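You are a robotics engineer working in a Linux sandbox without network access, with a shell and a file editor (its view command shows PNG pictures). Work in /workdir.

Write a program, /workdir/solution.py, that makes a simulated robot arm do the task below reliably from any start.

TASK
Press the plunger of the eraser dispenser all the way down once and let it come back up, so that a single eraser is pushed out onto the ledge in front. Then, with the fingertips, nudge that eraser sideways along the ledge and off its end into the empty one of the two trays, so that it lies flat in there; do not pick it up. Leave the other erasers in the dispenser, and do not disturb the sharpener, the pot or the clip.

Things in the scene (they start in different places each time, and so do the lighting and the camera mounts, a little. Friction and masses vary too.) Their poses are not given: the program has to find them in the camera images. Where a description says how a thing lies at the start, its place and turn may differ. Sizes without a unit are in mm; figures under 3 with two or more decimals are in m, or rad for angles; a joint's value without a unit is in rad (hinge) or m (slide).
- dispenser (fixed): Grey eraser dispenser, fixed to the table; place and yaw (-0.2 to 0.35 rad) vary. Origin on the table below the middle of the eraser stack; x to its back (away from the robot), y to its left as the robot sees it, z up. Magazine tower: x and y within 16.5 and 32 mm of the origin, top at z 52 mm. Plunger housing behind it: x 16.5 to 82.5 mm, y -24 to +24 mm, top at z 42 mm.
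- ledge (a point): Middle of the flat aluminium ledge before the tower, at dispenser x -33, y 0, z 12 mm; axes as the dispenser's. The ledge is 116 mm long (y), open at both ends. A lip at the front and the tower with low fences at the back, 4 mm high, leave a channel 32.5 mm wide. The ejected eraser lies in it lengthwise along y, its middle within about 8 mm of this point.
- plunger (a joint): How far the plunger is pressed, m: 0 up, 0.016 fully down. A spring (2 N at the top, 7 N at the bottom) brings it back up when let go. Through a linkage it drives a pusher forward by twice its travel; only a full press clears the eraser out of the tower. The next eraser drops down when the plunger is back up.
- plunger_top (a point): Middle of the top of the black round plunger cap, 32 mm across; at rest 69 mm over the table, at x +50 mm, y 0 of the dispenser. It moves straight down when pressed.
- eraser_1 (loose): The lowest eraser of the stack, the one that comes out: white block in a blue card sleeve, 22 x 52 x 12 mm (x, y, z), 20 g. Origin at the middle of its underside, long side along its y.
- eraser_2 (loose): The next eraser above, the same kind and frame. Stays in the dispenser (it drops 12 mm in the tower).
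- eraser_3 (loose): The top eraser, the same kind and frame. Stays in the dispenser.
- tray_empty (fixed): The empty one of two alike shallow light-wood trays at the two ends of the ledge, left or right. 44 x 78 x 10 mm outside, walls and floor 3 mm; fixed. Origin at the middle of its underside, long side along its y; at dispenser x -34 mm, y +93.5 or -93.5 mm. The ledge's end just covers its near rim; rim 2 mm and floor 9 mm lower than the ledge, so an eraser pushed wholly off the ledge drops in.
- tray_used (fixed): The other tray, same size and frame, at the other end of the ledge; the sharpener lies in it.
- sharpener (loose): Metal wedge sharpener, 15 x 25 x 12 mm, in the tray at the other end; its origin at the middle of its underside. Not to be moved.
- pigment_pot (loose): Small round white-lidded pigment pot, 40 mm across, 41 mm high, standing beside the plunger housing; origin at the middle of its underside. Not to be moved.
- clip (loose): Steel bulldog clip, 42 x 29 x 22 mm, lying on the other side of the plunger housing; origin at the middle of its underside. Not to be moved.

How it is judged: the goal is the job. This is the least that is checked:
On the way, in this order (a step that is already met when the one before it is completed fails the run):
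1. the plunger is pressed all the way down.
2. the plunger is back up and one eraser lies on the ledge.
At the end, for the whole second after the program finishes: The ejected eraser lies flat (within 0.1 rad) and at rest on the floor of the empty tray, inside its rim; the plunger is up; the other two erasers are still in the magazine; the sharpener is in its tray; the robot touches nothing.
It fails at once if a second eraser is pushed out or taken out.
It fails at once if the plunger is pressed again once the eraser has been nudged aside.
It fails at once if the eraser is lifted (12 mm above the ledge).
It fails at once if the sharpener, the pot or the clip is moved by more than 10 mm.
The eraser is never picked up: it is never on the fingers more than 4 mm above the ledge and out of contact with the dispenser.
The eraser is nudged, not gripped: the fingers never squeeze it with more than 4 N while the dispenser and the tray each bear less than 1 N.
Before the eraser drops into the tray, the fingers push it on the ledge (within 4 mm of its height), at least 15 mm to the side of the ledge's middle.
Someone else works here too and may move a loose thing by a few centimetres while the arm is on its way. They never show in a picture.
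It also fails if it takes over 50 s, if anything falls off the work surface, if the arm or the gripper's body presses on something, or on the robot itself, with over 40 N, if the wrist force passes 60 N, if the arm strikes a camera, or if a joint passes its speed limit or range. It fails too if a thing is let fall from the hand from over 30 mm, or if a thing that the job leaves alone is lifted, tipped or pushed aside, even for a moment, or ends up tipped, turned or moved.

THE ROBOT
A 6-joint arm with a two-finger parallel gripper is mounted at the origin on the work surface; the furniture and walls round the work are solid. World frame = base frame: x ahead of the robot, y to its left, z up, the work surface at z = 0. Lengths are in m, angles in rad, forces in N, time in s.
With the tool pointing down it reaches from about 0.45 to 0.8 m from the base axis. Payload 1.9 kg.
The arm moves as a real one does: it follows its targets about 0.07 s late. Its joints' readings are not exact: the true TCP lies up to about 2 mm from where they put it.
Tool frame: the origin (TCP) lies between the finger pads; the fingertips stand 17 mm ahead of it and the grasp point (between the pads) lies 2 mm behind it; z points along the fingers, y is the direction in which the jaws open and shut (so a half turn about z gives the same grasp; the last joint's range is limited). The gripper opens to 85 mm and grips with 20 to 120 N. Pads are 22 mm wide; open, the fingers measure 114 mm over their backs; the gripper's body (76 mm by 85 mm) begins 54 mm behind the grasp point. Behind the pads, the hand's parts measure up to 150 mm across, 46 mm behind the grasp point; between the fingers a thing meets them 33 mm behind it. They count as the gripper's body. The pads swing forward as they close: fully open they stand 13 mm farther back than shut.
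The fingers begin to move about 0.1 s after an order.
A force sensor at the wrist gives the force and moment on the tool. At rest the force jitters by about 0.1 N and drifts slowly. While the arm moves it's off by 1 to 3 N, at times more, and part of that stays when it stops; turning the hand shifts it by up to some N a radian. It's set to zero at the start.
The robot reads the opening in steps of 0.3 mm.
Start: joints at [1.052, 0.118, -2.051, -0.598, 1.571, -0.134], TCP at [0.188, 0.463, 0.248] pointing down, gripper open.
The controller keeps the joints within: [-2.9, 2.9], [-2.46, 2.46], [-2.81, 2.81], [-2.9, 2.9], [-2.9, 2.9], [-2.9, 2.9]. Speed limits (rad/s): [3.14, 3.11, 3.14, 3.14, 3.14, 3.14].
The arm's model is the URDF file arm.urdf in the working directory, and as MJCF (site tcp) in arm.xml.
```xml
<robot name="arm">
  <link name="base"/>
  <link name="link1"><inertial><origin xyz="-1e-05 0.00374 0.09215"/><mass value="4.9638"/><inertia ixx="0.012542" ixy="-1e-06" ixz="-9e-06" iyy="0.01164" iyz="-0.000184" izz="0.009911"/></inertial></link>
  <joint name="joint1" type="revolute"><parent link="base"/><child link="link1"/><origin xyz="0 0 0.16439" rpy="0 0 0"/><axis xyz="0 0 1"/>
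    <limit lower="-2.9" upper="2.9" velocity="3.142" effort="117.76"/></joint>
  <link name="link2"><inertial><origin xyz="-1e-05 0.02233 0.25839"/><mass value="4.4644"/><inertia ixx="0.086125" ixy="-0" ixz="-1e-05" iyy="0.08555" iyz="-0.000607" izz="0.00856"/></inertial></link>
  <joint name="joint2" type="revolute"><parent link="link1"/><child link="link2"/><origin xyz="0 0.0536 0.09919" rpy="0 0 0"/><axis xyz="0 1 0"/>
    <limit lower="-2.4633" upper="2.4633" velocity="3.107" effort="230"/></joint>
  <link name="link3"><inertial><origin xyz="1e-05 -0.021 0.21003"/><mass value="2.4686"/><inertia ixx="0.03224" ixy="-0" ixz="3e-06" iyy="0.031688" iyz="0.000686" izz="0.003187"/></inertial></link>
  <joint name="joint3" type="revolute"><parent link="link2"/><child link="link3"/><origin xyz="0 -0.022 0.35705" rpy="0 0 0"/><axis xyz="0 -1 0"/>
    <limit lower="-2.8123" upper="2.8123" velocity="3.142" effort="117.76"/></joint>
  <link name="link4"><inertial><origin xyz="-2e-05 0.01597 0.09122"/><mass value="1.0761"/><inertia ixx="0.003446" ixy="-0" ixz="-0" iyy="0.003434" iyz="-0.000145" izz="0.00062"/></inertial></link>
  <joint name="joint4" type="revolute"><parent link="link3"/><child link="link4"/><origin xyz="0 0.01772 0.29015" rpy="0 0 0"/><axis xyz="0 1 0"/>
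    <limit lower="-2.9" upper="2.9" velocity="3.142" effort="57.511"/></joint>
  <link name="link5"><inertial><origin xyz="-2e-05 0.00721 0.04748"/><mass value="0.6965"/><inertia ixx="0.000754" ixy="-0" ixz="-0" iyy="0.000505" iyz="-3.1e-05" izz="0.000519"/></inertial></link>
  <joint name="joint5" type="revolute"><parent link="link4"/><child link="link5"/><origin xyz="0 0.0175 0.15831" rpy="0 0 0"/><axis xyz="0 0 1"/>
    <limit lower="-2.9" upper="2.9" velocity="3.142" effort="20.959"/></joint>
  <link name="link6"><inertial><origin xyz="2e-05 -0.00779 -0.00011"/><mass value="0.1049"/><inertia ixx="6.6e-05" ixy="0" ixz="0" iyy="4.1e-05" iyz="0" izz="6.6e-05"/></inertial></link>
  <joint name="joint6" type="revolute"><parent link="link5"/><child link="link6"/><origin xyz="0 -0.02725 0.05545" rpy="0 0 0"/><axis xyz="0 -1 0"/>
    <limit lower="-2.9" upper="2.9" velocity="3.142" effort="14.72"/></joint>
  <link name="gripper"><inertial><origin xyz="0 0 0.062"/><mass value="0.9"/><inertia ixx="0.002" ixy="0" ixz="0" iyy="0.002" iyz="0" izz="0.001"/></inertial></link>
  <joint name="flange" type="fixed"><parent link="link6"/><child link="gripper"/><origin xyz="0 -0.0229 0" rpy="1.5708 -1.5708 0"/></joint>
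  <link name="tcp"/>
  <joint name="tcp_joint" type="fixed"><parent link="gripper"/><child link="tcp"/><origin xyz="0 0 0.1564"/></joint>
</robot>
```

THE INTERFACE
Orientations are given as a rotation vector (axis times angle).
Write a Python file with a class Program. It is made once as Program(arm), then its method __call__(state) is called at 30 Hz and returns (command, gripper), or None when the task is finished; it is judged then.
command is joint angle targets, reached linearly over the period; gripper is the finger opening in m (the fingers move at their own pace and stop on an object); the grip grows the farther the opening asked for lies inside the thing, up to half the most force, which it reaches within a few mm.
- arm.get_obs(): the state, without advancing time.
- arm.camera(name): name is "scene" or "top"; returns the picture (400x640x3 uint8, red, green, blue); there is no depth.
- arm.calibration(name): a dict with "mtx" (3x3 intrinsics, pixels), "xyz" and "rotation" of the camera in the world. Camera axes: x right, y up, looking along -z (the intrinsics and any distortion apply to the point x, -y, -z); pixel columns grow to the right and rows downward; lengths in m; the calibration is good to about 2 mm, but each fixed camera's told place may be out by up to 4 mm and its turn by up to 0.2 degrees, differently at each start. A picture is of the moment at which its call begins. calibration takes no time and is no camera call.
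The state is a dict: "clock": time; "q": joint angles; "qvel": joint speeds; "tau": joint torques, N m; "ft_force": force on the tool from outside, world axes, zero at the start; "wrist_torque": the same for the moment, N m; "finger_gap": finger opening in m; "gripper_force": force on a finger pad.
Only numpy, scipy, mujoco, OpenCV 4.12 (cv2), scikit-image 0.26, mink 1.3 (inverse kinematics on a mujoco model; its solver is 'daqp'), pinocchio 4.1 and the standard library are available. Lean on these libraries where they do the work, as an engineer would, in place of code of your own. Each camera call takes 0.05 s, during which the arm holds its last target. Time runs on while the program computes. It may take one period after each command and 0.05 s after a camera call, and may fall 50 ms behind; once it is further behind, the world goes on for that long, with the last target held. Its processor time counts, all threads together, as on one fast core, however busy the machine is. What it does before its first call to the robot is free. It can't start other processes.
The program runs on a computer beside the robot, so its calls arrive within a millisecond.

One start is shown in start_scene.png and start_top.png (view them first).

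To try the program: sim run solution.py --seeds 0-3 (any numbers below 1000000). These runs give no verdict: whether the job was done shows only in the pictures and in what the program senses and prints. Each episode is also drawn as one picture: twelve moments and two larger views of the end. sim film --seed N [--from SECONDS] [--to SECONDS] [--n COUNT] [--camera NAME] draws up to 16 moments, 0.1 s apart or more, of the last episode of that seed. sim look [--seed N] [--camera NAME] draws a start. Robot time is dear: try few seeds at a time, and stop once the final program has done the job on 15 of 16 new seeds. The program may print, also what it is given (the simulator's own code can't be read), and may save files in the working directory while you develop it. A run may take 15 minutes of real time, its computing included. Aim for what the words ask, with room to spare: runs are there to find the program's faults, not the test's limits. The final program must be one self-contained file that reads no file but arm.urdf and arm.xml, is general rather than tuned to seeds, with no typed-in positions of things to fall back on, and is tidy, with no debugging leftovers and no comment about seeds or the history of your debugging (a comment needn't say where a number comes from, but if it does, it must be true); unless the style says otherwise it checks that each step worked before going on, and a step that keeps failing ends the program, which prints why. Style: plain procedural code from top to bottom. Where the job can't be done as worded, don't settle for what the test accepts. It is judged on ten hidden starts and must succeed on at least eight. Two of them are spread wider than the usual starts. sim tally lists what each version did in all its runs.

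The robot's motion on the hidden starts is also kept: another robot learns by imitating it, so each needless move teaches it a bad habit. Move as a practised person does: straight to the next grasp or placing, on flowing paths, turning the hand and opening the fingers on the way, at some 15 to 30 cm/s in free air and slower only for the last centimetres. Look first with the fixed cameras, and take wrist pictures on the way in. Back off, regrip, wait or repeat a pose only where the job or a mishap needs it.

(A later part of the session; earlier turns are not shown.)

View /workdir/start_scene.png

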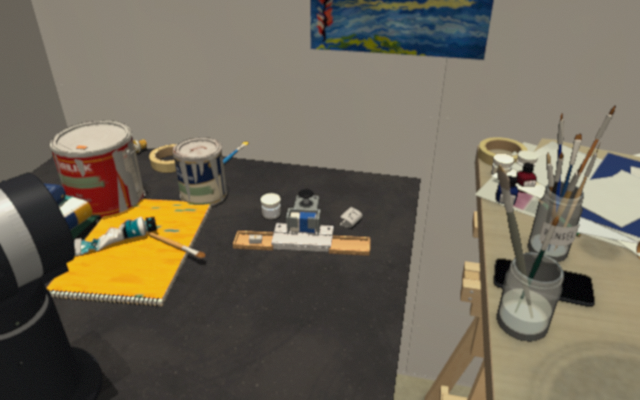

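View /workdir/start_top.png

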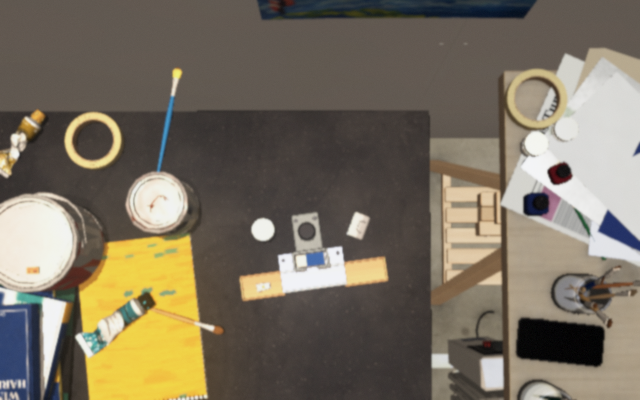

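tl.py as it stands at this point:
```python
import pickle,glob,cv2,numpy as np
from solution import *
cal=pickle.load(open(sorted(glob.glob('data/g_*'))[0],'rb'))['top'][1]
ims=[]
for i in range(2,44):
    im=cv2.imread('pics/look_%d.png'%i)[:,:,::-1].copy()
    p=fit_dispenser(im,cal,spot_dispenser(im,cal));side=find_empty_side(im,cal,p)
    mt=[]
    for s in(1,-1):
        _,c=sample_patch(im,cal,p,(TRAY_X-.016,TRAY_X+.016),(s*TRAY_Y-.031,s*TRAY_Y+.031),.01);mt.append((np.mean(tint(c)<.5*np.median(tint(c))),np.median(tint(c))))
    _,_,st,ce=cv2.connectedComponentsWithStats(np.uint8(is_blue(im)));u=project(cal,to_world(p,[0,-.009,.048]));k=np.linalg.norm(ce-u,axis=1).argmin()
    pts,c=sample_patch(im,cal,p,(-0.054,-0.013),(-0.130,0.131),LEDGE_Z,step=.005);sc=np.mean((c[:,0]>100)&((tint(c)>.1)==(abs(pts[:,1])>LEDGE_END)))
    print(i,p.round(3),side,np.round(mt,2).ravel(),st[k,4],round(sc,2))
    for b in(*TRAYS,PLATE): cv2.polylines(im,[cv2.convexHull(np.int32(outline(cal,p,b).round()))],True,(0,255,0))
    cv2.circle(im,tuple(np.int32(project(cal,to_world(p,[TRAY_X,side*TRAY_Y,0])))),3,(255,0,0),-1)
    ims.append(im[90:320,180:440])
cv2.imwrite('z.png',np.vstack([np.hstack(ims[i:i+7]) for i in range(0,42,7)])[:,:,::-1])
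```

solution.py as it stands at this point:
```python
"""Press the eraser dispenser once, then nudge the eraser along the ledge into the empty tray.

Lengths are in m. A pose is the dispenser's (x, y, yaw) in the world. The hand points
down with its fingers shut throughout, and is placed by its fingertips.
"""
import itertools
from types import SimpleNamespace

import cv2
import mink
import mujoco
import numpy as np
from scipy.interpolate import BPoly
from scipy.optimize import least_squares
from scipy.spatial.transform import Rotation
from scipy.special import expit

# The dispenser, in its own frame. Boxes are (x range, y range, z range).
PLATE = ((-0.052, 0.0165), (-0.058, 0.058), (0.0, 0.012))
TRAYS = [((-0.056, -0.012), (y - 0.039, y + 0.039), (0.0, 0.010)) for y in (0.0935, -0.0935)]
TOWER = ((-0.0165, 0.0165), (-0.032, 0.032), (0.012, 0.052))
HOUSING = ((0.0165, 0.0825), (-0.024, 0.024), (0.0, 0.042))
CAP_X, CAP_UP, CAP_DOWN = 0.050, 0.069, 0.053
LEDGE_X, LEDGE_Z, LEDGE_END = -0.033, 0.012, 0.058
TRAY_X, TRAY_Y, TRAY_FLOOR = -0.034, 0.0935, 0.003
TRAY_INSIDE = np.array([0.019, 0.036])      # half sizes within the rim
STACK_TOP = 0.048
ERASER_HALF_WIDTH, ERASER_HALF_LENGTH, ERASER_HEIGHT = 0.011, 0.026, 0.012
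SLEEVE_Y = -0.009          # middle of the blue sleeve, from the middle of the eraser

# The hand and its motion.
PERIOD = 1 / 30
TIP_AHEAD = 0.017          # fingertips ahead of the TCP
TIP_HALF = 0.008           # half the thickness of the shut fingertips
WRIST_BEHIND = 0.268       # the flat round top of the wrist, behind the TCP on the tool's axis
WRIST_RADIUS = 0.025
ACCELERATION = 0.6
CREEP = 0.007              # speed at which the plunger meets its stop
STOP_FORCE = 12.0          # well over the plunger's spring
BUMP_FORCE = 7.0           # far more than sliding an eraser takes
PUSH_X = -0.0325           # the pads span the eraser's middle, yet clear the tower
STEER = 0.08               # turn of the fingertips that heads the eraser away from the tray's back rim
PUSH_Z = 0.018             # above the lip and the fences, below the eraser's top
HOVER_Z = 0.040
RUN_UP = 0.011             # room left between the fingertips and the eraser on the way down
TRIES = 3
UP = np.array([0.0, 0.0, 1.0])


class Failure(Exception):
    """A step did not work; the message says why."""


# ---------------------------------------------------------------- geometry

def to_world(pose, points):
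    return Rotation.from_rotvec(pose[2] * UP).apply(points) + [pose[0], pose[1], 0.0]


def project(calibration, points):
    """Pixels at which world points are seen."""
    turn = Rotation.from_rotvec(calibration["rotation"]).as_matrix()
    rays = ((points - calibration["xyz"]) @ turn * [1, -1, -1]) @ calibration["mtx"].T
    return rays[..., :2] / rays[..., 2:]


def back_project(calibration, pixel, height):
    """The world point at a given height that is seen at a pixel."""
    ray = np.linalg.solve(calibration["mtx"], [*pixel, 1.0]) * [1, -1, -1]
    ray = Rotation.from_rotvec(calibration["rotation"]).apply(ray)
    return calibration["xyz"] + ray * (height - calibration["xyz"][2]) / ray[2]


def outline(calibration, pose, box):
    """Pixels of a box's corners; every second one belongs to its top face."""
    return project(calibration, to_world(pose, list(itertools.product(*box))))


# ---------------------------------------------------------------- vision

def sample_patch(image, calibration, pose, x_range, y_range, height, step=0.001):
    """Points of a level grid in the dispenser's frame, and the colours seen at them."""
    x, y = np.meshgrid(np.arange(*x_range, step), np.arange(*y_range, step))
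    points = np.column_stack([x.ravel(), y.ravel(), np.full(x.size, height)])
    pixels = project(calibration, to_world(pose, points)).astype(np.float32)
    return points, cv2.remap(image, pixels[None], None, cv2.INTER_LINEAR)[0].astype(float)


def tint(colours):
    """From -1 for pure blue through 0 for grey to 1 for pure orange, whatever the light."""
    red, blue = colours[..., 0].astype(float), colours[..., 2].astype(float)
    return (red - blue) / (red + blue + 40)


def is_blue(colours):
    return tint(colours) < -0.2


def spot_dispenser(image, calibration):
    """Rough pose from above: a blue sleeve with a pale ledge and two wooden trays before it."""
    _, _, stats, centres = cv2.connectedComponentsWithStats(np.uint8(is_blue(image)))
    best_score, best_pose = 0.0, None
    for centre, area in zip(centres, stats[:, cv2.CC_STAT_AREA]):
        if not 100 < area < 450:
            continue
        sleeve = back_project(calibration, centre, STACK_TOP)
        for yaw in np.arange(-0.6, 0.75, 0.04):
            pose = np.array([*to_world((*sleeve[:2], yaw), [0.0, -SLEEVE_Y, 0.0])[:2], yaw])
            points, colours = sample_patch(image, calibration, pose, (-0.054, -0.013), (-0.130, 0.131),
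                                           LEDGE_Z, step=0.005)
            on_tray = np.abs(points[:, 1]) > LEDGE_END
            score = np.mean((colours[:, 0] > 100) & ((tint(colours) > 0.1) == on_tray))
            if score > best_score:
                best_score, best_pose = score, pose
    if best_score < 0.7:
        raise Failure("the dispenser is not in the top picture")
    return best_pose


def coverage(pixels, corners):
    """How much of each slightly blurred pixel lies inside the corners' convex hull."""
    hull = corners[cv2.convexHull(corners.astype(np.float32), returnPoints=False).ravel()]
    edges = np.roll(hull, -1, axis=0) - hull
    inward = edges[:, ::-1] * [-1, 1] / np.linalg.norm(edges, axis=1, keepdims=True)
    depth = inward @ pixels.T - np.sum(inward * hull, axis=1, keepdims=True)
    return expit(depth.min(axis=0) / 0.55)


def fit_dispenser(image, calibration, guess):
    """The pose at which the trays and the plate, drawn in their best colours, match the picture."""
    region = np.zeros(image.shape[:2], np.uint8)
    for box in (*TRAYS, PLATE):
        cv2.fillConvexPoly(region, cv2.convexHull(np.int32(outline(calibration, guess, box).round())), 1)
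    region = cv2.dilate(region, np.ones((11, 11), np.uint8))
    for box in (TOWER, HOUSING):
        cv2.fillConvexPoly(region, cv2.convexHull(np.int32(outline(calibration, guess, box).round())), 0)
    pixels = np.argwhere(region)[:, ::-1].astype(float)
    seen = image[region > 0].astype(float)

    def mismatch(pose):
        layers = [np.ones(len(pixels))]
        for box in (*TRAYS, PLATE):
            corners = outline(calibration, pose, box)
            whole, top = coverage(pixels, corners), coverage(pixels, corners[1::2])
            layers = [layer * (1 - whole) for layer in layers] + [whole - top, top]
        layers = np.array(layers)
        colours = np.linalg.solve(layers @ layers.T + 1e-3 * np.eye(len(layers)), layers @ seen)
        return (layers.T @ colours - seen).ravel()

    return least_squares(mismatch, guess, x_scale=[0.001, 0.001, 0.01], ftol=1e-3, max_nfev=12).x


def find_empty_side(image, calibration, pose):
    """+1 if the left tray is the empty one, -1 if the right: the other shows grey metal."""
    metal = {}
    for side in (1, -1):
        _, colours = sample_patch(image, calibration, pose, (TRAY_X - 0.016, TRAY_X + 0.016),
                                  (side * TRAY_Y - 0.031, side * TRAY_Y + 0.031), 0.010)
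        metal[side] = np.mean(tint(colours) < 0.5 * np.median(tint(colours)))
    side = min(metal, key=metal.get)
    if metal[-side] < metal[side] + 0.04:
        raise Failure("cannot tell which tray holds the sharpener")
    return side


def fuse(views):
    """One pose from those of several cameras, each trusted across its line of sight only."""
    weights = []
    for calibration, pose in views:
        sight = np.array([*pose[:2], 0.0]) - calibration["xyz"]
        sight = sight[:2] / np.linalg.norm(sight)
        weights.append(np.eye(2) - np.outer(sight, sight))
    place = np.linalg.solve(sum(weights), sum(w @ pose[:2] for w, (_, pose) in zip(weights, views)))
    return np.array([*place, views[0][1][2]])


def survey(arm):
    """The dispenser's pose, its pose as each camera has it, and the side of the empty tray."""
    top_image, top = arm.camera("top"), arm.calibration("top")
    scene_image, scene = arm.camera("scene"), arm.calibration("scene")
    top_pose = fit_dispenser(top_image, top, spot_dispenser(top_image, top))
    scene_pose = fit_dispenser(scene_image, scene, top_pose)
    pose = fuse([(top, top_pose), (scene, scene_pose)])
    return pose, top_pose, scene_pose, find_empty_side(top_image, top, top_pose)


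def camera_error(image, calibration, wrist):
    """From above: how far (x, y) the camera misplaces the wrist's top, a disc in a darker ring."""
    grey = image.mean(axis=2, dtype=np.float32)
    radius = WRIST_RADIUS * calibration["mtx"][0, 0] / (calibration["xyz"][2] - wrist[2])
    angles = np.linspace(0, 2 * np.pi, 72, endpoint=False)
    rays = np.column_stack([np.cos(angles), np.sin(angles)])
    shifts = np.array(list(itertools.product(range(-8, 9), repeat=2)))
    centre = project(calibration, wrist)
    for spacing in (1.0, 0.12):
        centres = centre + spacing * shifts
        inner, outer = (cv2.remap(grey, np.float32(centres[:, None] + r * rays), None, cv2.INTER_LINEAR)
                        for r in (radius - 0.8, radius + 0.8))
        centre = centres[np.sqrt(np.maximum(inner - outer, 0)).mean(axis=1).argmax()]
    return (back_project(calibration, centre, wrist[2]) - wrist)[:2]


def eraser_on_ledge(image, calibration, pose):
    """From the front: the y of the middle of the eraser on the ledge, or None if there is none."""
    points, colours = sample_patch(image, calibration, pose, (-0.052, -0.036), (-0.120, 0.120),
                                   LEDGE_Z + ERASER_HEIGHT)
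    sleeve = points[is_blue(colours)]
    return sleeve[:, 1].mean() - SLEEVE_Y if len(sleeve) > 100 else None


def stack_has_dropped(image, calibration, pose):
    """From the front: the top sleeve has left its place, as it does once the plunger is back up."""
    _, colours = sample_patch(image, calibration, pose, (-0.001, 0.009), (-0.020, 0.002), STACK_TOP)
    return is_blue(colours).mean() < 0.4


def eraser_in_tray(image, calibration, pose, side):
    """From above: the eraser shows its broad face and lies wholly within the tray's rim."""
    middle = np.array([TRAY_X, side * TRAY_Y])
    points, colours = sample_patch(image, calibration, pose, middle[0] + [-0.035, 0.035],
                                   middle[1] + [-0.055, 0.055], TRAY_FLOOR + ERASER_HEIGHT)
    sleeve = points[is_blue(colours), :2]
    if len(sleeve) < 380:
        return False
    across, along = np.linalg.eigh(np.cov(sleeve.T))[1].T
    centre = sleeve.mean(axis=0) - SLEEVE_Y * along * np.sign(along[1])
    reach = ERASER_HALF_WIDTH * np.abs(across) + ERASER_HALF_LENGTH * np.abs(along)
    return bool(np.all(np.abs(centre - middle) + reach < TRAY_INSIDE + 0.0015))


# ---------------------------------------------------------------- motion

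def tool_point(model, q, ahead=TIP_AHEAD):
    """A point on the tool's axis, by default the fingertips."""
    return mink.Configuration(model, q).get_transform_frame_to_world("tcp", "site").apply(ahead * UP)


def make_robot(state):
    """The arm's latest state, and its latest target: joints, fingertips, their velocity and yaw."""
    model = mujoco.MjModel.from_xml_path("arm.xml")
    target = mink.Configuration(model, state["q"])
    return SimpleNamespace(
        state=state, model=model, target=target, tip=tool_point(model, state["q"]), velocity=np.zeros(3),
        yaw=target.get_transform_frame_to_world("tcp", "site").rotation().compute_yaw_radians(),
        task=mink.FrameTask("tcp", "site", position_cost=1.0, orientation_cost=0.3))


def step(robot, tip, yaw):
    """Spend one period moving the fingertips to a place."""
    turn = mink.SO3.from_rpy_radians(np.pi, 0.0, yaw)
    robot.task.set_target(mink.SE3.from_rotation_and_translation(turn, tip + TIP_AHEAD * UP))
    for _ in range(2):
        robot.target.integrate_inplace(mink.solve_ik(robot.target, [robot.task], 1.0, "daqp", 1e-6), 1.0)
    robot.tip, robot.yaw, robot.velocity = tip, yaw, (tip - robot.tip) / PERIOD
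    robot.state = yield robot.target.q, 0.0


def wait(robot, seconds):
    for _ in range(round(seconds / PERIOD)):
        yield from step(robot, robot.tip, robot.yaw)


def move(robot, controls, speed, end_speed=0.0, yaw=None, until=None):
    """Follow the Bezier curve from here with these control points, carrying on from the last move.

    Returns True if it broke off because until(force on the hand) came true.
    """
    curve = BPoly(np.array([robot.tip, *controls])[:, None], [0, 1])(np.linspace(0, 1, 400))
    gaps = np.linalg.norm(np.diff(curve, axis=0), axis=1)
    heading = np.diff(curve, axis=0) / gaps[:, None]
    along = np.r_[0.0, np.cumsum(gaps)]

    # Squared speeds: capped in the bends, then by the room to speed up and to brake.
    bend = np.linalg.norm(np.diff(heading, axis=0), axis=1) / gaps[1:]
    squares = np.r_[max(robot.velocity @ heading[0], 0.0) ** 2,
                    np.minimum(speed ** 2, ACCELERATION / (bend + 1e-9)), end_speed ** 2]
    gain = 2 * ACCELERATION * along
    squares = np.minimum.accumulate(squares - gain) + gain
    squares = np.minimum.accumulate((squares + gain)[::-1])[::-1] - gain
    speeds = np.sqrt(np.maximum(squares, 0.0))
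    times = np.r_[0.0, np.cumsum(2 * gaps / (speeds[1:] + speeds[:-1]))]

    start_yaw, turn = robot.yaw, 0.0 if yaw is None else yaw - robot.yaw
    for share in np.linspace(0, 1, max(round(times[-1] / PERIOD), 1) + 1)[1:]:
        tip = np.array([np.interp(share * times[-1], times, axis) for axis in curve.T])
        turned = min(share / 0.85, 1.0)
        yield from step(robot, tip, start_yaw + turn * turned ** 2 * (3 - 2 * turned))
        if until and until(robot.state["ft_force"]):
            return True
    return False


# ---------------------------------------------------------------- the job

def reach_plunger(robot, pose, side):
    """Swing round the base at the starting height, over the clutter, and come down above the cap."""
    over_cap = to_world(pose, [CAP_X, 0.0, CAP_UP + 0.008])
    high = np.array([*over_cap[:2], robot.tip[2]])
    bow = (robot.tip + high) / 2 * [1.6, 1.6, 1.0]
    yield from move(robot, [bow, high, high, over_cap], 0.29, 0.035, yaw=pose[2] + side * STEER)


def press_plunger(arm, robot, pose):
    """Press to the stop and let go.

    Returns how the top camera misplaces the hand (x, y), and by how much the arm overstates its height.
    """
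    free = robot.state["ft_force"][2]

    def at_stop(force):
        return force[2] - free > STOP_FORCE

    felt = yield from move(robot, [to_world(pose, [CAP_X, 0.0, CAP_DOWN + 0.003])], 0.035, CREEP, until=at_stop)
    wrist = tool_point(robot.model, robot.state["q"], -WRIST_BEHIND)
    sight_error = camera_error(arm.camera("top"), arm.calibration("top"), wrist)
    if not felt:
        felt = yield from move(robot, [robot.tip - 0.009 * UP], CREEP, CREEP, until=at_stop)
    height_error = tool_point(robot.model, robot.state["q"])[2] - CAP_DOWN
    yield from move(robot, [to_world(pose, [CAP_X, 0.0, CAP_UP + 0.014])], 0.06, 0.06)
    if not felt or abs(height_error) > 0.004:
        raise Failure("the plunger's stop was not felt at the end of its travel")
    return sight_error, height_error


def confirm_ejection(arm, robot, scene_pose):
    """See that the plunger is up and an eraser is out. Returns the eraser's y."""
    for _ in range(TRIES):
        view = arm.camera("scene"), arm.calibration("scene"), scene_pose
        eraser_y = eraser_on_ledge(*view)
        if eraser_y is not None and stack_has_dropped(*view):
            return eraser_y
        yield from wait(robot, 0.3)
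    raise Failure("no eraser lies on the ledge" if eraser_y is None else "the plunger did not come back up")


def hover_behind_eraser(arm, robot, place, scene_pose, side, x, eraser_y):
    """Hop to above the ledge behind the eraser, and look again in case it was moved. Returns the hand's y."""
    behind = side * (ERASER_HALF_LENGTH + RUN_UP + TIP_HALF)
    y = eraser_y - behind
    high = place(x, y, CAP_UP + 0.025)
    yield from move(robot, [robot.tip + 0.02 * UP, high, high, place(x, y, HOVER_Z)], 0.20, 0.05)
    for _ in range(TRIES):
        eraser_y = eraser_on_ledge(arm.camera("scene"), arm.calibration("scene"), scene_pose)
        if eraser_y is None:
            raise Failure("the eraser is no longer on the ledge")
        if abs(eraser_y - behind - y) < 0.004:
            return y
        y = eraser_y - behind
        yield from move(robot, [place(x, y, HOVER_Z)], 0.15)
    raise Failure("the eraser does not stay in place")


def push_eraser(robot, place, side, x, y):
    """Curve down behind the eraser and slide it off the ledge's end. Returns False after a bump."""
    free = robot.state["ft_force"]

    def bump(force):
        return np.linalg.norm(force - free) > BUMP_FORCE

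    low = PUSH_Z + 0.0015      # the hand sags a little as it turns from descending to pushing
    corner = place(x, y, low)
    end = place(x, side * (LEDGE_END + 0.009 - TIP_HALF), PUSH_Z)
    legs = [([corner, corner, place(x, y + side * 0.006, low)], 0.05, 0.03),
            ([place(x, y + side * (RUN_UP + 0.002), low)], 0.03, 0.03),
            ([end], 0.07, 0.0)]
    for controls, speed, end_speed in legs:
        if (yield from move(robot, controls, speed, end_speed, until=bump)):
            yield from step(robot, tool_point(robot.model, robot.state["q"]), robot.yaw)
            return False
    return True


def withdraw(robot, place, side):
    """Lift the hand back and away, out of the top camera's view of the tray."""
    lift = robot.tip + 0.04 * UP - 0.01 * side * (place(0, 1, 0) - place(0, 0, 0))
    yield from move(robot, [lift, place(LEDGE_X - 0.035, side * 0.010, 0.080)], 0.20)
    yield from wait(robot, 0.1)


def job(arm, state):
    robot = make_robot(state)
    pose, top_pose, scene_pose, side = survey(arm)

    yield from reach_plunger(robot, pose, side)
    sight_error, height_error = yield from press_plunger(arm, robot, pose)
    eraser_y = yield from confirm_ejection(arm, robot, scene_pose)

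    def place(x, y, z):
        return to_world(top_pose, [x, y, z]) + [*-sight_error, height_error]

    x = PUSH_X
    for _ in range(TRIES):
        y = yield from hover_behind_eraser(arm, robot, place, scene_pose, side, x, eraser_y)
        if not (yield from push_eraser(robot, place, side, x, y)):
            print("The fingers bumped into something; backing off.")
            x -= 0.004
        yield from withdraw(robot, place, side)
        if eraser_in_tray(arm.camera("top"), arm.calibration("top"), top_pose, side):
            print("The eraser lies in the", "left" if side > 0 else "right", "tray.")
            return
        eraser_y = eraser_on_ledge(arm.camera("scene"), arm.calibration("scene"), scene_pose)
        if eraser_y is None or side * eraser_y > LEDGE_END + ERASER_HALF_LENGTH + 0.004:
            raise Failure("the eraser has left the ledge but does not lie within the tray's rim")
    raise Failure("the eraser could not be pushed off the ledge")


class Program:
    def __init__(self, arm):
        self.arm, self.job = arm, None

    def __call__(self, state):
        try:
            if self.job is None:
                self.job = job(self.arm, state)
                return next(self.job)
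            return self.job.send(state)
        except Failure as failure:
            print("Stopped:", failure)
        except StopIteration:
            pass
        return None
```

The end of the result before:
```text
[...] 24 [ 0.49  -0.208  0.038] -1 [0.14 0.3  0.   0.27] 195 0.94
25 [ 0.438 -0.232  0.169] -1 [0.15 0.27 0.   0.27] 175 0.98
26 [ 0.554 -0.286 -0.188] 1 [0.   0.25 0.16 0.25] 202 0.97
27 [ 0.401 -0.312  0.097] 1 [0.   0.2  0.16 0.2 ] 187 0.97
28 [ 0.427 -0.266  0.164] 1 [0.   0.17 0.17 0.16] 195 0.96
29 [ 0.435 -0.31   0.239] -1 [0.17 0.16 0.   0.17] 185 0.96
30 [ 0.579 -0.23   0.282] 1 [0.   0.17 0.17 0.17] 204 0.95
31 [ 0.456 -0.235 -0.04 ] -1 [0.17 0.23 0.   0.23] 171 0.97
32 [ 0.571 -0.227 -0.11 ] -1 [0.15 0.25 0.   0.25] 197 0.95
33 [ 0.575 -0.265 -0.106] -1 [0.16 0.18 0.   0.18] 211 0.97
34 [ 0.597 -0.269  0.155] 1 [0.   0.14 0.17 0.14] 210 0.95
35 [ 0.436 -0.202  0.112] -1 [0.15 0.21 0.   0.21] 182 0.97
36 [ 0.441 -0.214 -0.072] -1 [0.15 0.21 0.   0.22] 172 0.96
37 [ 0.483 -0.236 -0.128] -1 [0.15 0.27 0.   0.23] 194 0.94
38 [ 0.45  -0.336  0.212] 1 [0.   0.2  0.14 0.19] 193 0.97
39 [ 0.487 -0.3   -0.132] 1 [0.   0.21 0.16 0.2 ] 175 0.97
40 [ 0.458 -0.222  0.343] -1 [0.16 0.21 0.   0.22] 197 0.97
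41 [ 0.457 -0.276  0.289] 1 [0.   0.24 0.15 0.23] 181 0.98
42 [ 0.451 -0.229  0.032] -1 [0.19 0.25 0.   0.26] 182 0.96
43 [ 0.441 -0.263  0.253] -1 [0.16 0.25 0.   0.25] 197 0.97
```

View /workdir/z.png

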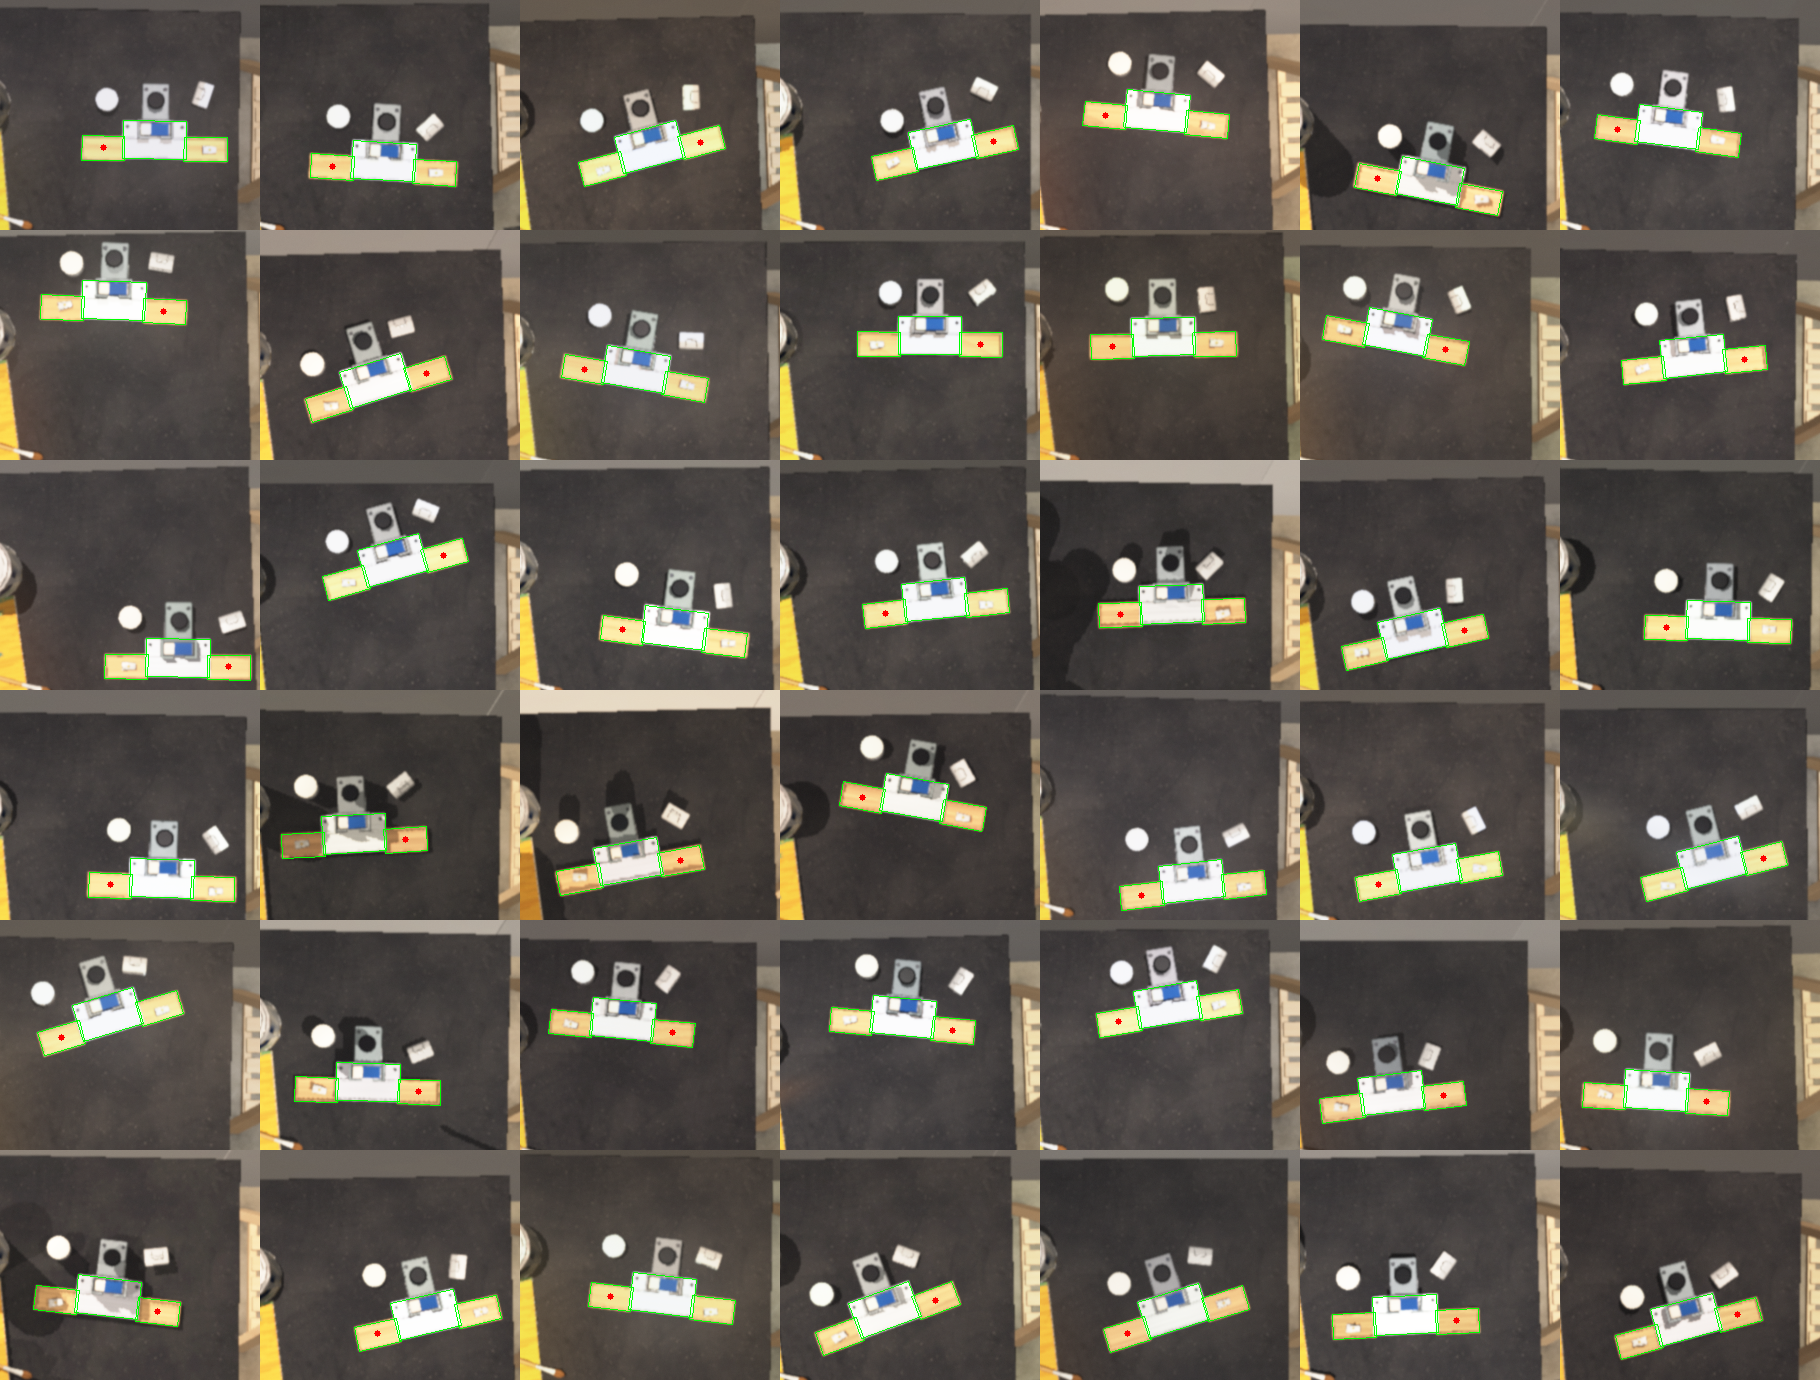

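```bash
cd /workdir; sed -i 's/(colours\[:, 0\] > 100) & ((tint(colours) > 0.1)/(colours[:, 0] > 85) \& ((tint(colours) > 0.08)/; s/best_score < 0.7/best_score < 0.6/' solution.py; python tl.py | awk '{print $0}' | md5sum; python tl.py | tail -3
for t in "-0.0355 110" "-0.0295 102" "-0.0255 13"; do set -- $t; cat solution.py wrap.txt | sed "s/^PUSH_X = -0.0325/PUSH_X = $1/" > dev.py; sim run dev.py --seeds $2 | grep -v drawn; done; python summ.py 3
```

View /workdir/z.png

```text
cb19157fe150be2d1c88c5c936c009c8  -
41 [ 0.457 -0.276  0.289] 1 [0.   0.24 0.15 0.23] 181 0.98
42 [ 0.451 -0.229  0.032] -1 [0.19 0.25 0.   0.26] 182 0.96
43 [ 0.441 -0.263  0.253] -1 [0.16 0.25 0.   0.25] 197 0.97
seed 110: ran (11.12 s, 0.05 s of it while the program computed)
  peaks (forces smoothed over 0.04 s; joint_speed as a share of its limit): {'wrist_N': 17.47, 'joint_speed': 0.24}
  printed:
    The eraser lies in the right tray.
    data/r_1799215728269.pkl
1 run
seed 102: ran (11.35 s, 0.08 s of it while the program computed)
  peaks (forces smoothed over 0.04 s; joint_speed as a share of its limit): {'wrist_N': 16.41, 'joint_speed': 0.26}
  printed:
    The eraser lies in the right tray.
    data/r_1799215750805.pkl
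1 run
seed 13: ran (14.12 s)
  peaks (forces smoothed over 0.04 s; joint_speed as a share of its limit): {'wrist_N': 15.78, 'joint_speed': 0.28}
  printed:
    The fingers bumped into something; backing off.
    The eraser lies in the right tray.
    data/r_1799215784066.pkl
1 run
camerr [-6.8 -0.5] vs fused [5.5 0.8]
728269 pose [ 512.6 -217.1   79.2] sc-top [ 5.   0.3 -3. ] side -1 zb 53.5 Fpress 15 minr 0.48
    ey [-0.6 -0.6] stack 1.00 0.00 pushz [17.5 18.9] Fpush 3.0 sleeve n 531 centre [-32.1 -89. ] yaw 0.05
camerr [3.2 2.2] vs fused [-1.7 -0.7]
750805 pose [ 389.  -342.6  -36.7] sc-top [-5.6 -3.5 -8.4] side -1 zb 53.5 Fpress 15 minr 0.40
    ey [-0.5 -0.5] stack 1.00 0.00 pushz [17.9 19. ] Fpush 1.3 sleeve n 496 centre [-31.5 -86.9] yaw 0.06
camerr [0.  0.2] vs fused [-0.  -0.4]
784066 pose [ 616.4 -243.2  -57.4] sc-top [ 0.3  0.6 -8.7] side -1 zb 53.7 Fpress 14 minr 0.49
    ey [-0.8 -0.8] stack 1.00 0.00 pushz [17.1 18.7] Fpush 18.4 sleeve n 505 centre [-33.9 -87.4] yaw 0.07
```

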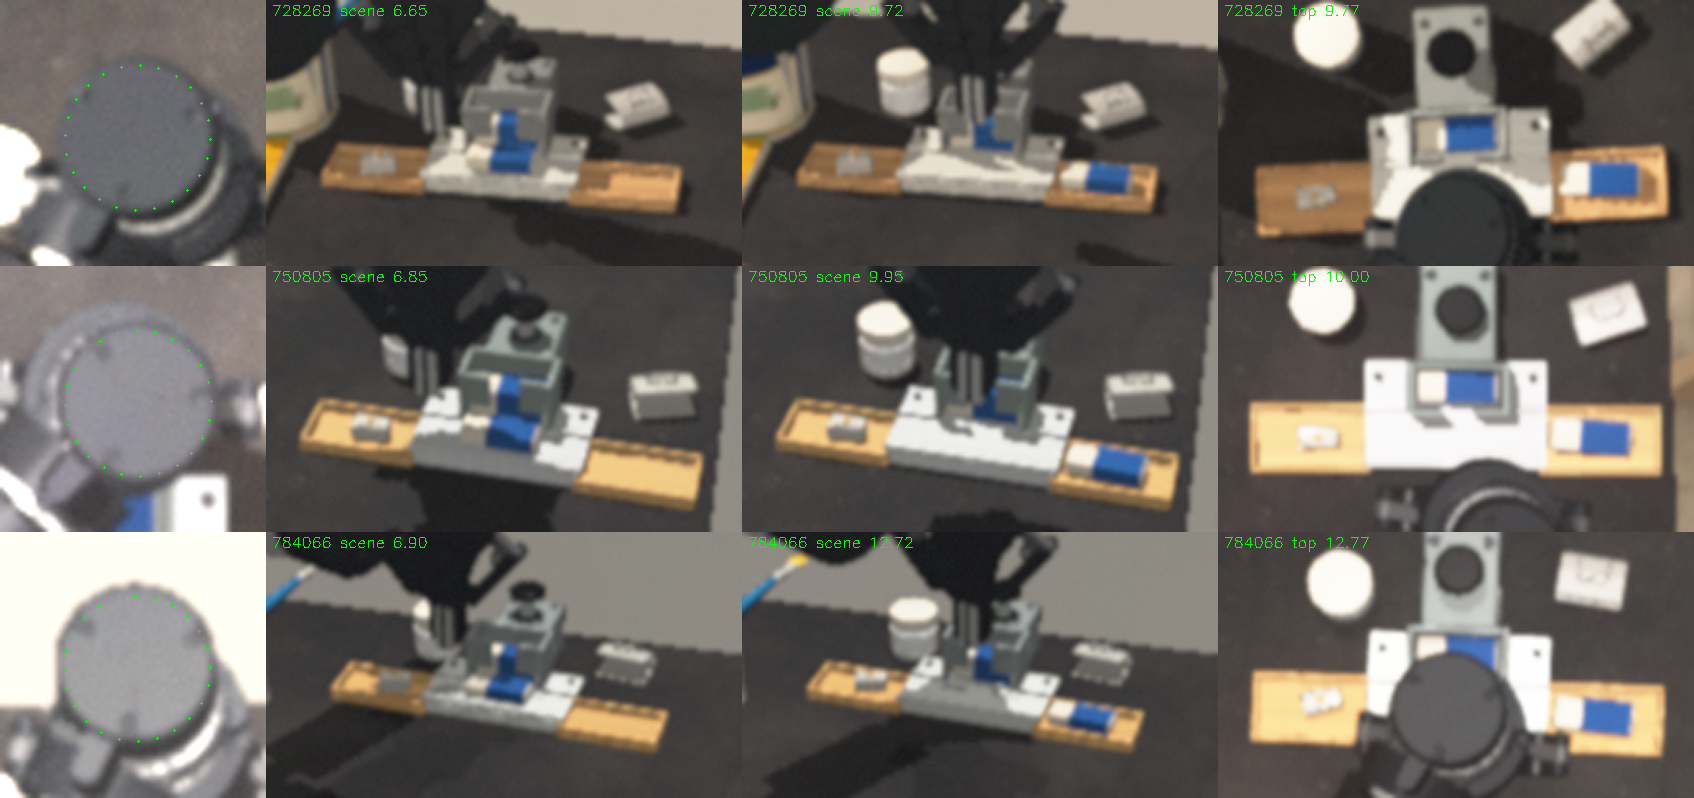

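```bash
cd /workdir; cat > wz.py <<'E'
import pickle,glob,sys,numpy as np,mujoco,cv2
from solution import *
m=mujoco.MjModel.from_xml_path('arm.xml')
ims=[]
for f in sorted(glob.glob('data/r_*'))[-int(sys.argv[1]):]:
    log,pics=pickle.load(open(f,'rb'));wp=pics[2]
    qq=[s for s,_ in log if s['clock']<=wp[0]+1e-6][-1]['q'];w=tool_point(m,qq,-WRIST_BEHIND);ce=camera_error(*wp[2:],w);print(f,(ce*1e3).round(1))
    c=project(wp[3],w+[*ce,0]);o=c.astype(int)-28;k=int(sys.argv[2])
    g=wp[2][o[1]:o[1]+56,o[0]:o[0]+56].astype(float);g=(g-g[20:36,20:36].mean())*4+140
    v=cv2.resize(np.uint8(np.clip(g,0,255)),None,fx=k,fy=k,interpolation=cv2.INTER_CUBIC)
    for a in np.arange(0,6.28,.2618): cv2.circle(v,tuple(np.int32((project(wp[3],w+[*ce,0]+WRIST_RADIUS*np.array([np.cos(a),np.sin(a),0]))-o+.5)*k)),2,(0,255,0),-1)
    ims.append(v)
n=int(sys.argv[3])
while len(ims)%n: ims.append(ims[0]*0)
cv2.imwrite('z.png',np.vstack([np.hstack(ims[i:i+n]) for i in range(0,len(ims),n)])[:,:,::-1])
E
python wz.py 9 9 3
```

View /workdir/z.png

```text
data/r_1799215463002.pkl [-3.9  1.1]
data/r_1799215465511.pkl [ 0.5 -0.9]
data/r_1799215465734.pkl [-1.8  0. ]
data/r_1799215466630.pkl [0.2 0.6]
data/r_1799215493807.pkl [-0.9 -0.7]
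data/r_1799215495648.pkl [4.9 1.9]
data/r_1799215728269.pkl [-6.8 -0.5]
data/r_1799215750805.pkl [3.2 2.2]
data/r_1799215784066.pkl [0.  0.2]
```

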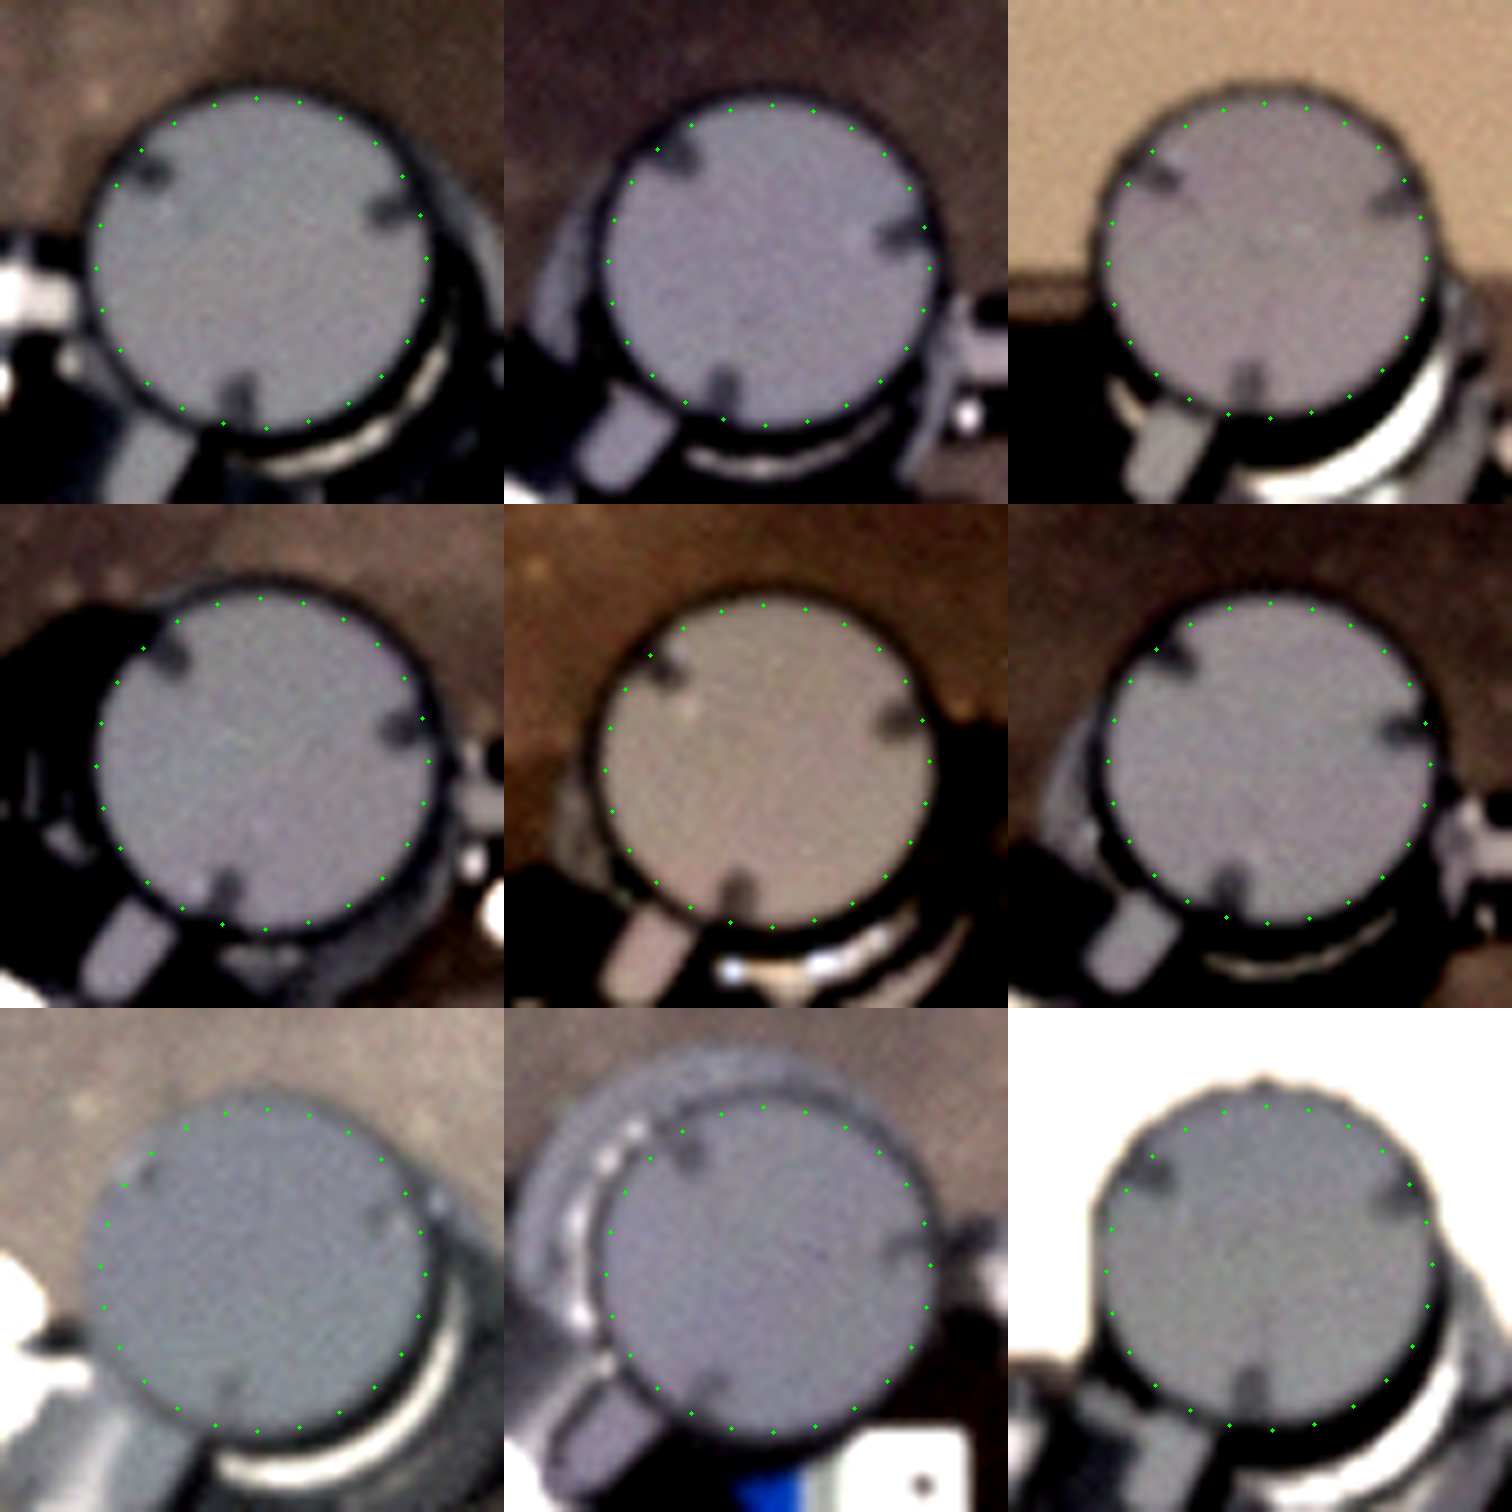

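```bash
cd /workdir; python - <<'E'
s=open('solution.py').read()
a=s.index('def camera_error');b=s.index('def eraser_on_ledge')
s=s[:a]+'''def camera_error(image, calibration, wrist):
    """From above: how far (x, y) the camera misplaces the wrist's top, a disc of even colour."""
    centre = project(calibration, wrist)
    colour = cv2.getRectSubPix(image, (9, 9), centre.tolist()).mean(axis=(0, 1), dtype=np.float32)
    unlike = np.log(np.linalg.norm(image - colour, axis=2) + 8)
    radius = WRIST_RADIUS * calibration["mtx"][0, 0] / (calibration["xyz"][2] - wrist[2])
    angles = np.linspace(0, 2 * np.pi, 72, endpoint=False)
    rays = np.column_stack([np.cos(angles), np.sin(angles)])
    shifts = np.array(list(itertools.product(range(-8, 9), repeat=2)))
    for spacing in (1.0, 0.12):
        centres = centre + spacing * shifts
        inner, outer = (cv2.remap(unlike, np.float32(centres[:, None] + r * rays), None, cv2.INTER_LINEAR)
                        for r in (radius - 1.0, radius + 1.0))
        centre = centres[(outer - inner).mean(axis=1).argmax()]
    return (back_project(calibration, centre, wrist[2]) - wrist)[:2]


'''+s[b:]
open('solution.py','w').write(s)
E
cat > wc.py <<'E'
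import pickle,glob,time,numpy as np,mujoco,solution as S
np.set_printoptions(precision=1,suppress=True,linewidth=200)
m=mujoco.MjModel.from_xml_path('arm.xml')
for f in sorted(glob.glob('data/r_*'))[-9:]:
    log,pics=pickle.load(open(f,'rb'));wp=pics[2]
    w=S.tool_point(m,[s for s,_ in log if s['clock']<=wp[0]+1e-6][-1]['q'],-S.WRIST_BEHIND);out=[]
    for S.WRIST_RADIUS in(.0245,.025,.0255,.026):
        t=time.process_time();out.append(S.camera_error(*wp[2:],w)*1e3);t=time.process_time()-t
    S.WRIST_RADIUS=.025
    print(*out,'end picture',S.camera_error(*pics[-1][2:],S.tool_point(m,log[-1][0]['q'],-S.WRIST_BEHIND))*1e3,round(t,3))
E
python wc.py; python wz.py 9 9 3 >/dev/null
```

View /workdir/z.png

```text
[-3.9  1.3] [-3.7  1.3] [-3.6  1.3] [-3.4  1.1] end picture [-3.4  2.1] 0.01
[ 0.7 -0.9] [ 0.7 -0.9] [ 0.8 -0.9] [ 0.9 -1. ] end picture [ 0.2 -0.9] 0.01
[-1.3  0. ] [-1.6  0.2] [-1.9  0. ] [-2.9  0.4] end picture [0.3 0.5] 0.01
[0.3 0.3] [0.5 0.5] [0.5 0.5] [0.7 0.3] end picture [0.2 0.3] 0.01
[-0.7 -0.5] [-0.7 -0.7] [-0.4 -0.7] [-0.4 -1. ] end picture [-0.9 -0.6] 0.011
[5.1 1.9] [5.1 1.9] [5.1 1.8] [5.3 1.6] end picture [4.9 2.1] 0.01
[-6.5 -0.2] [-6.1  0.3] [-5.9  0.7] [-5.6  1. ] end picture [-5.7  1.5] 0.01
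[3.5 2.7] [3.6 2.3] [3.7 2.3] [3.3 2. ] end picture [4.1 2.7] 0.01
[3.6 3.7] [ 3.7 -0.6] [3.5 1.2] [3.5 1.2] end picture [2.4 2.3] 0.01
```

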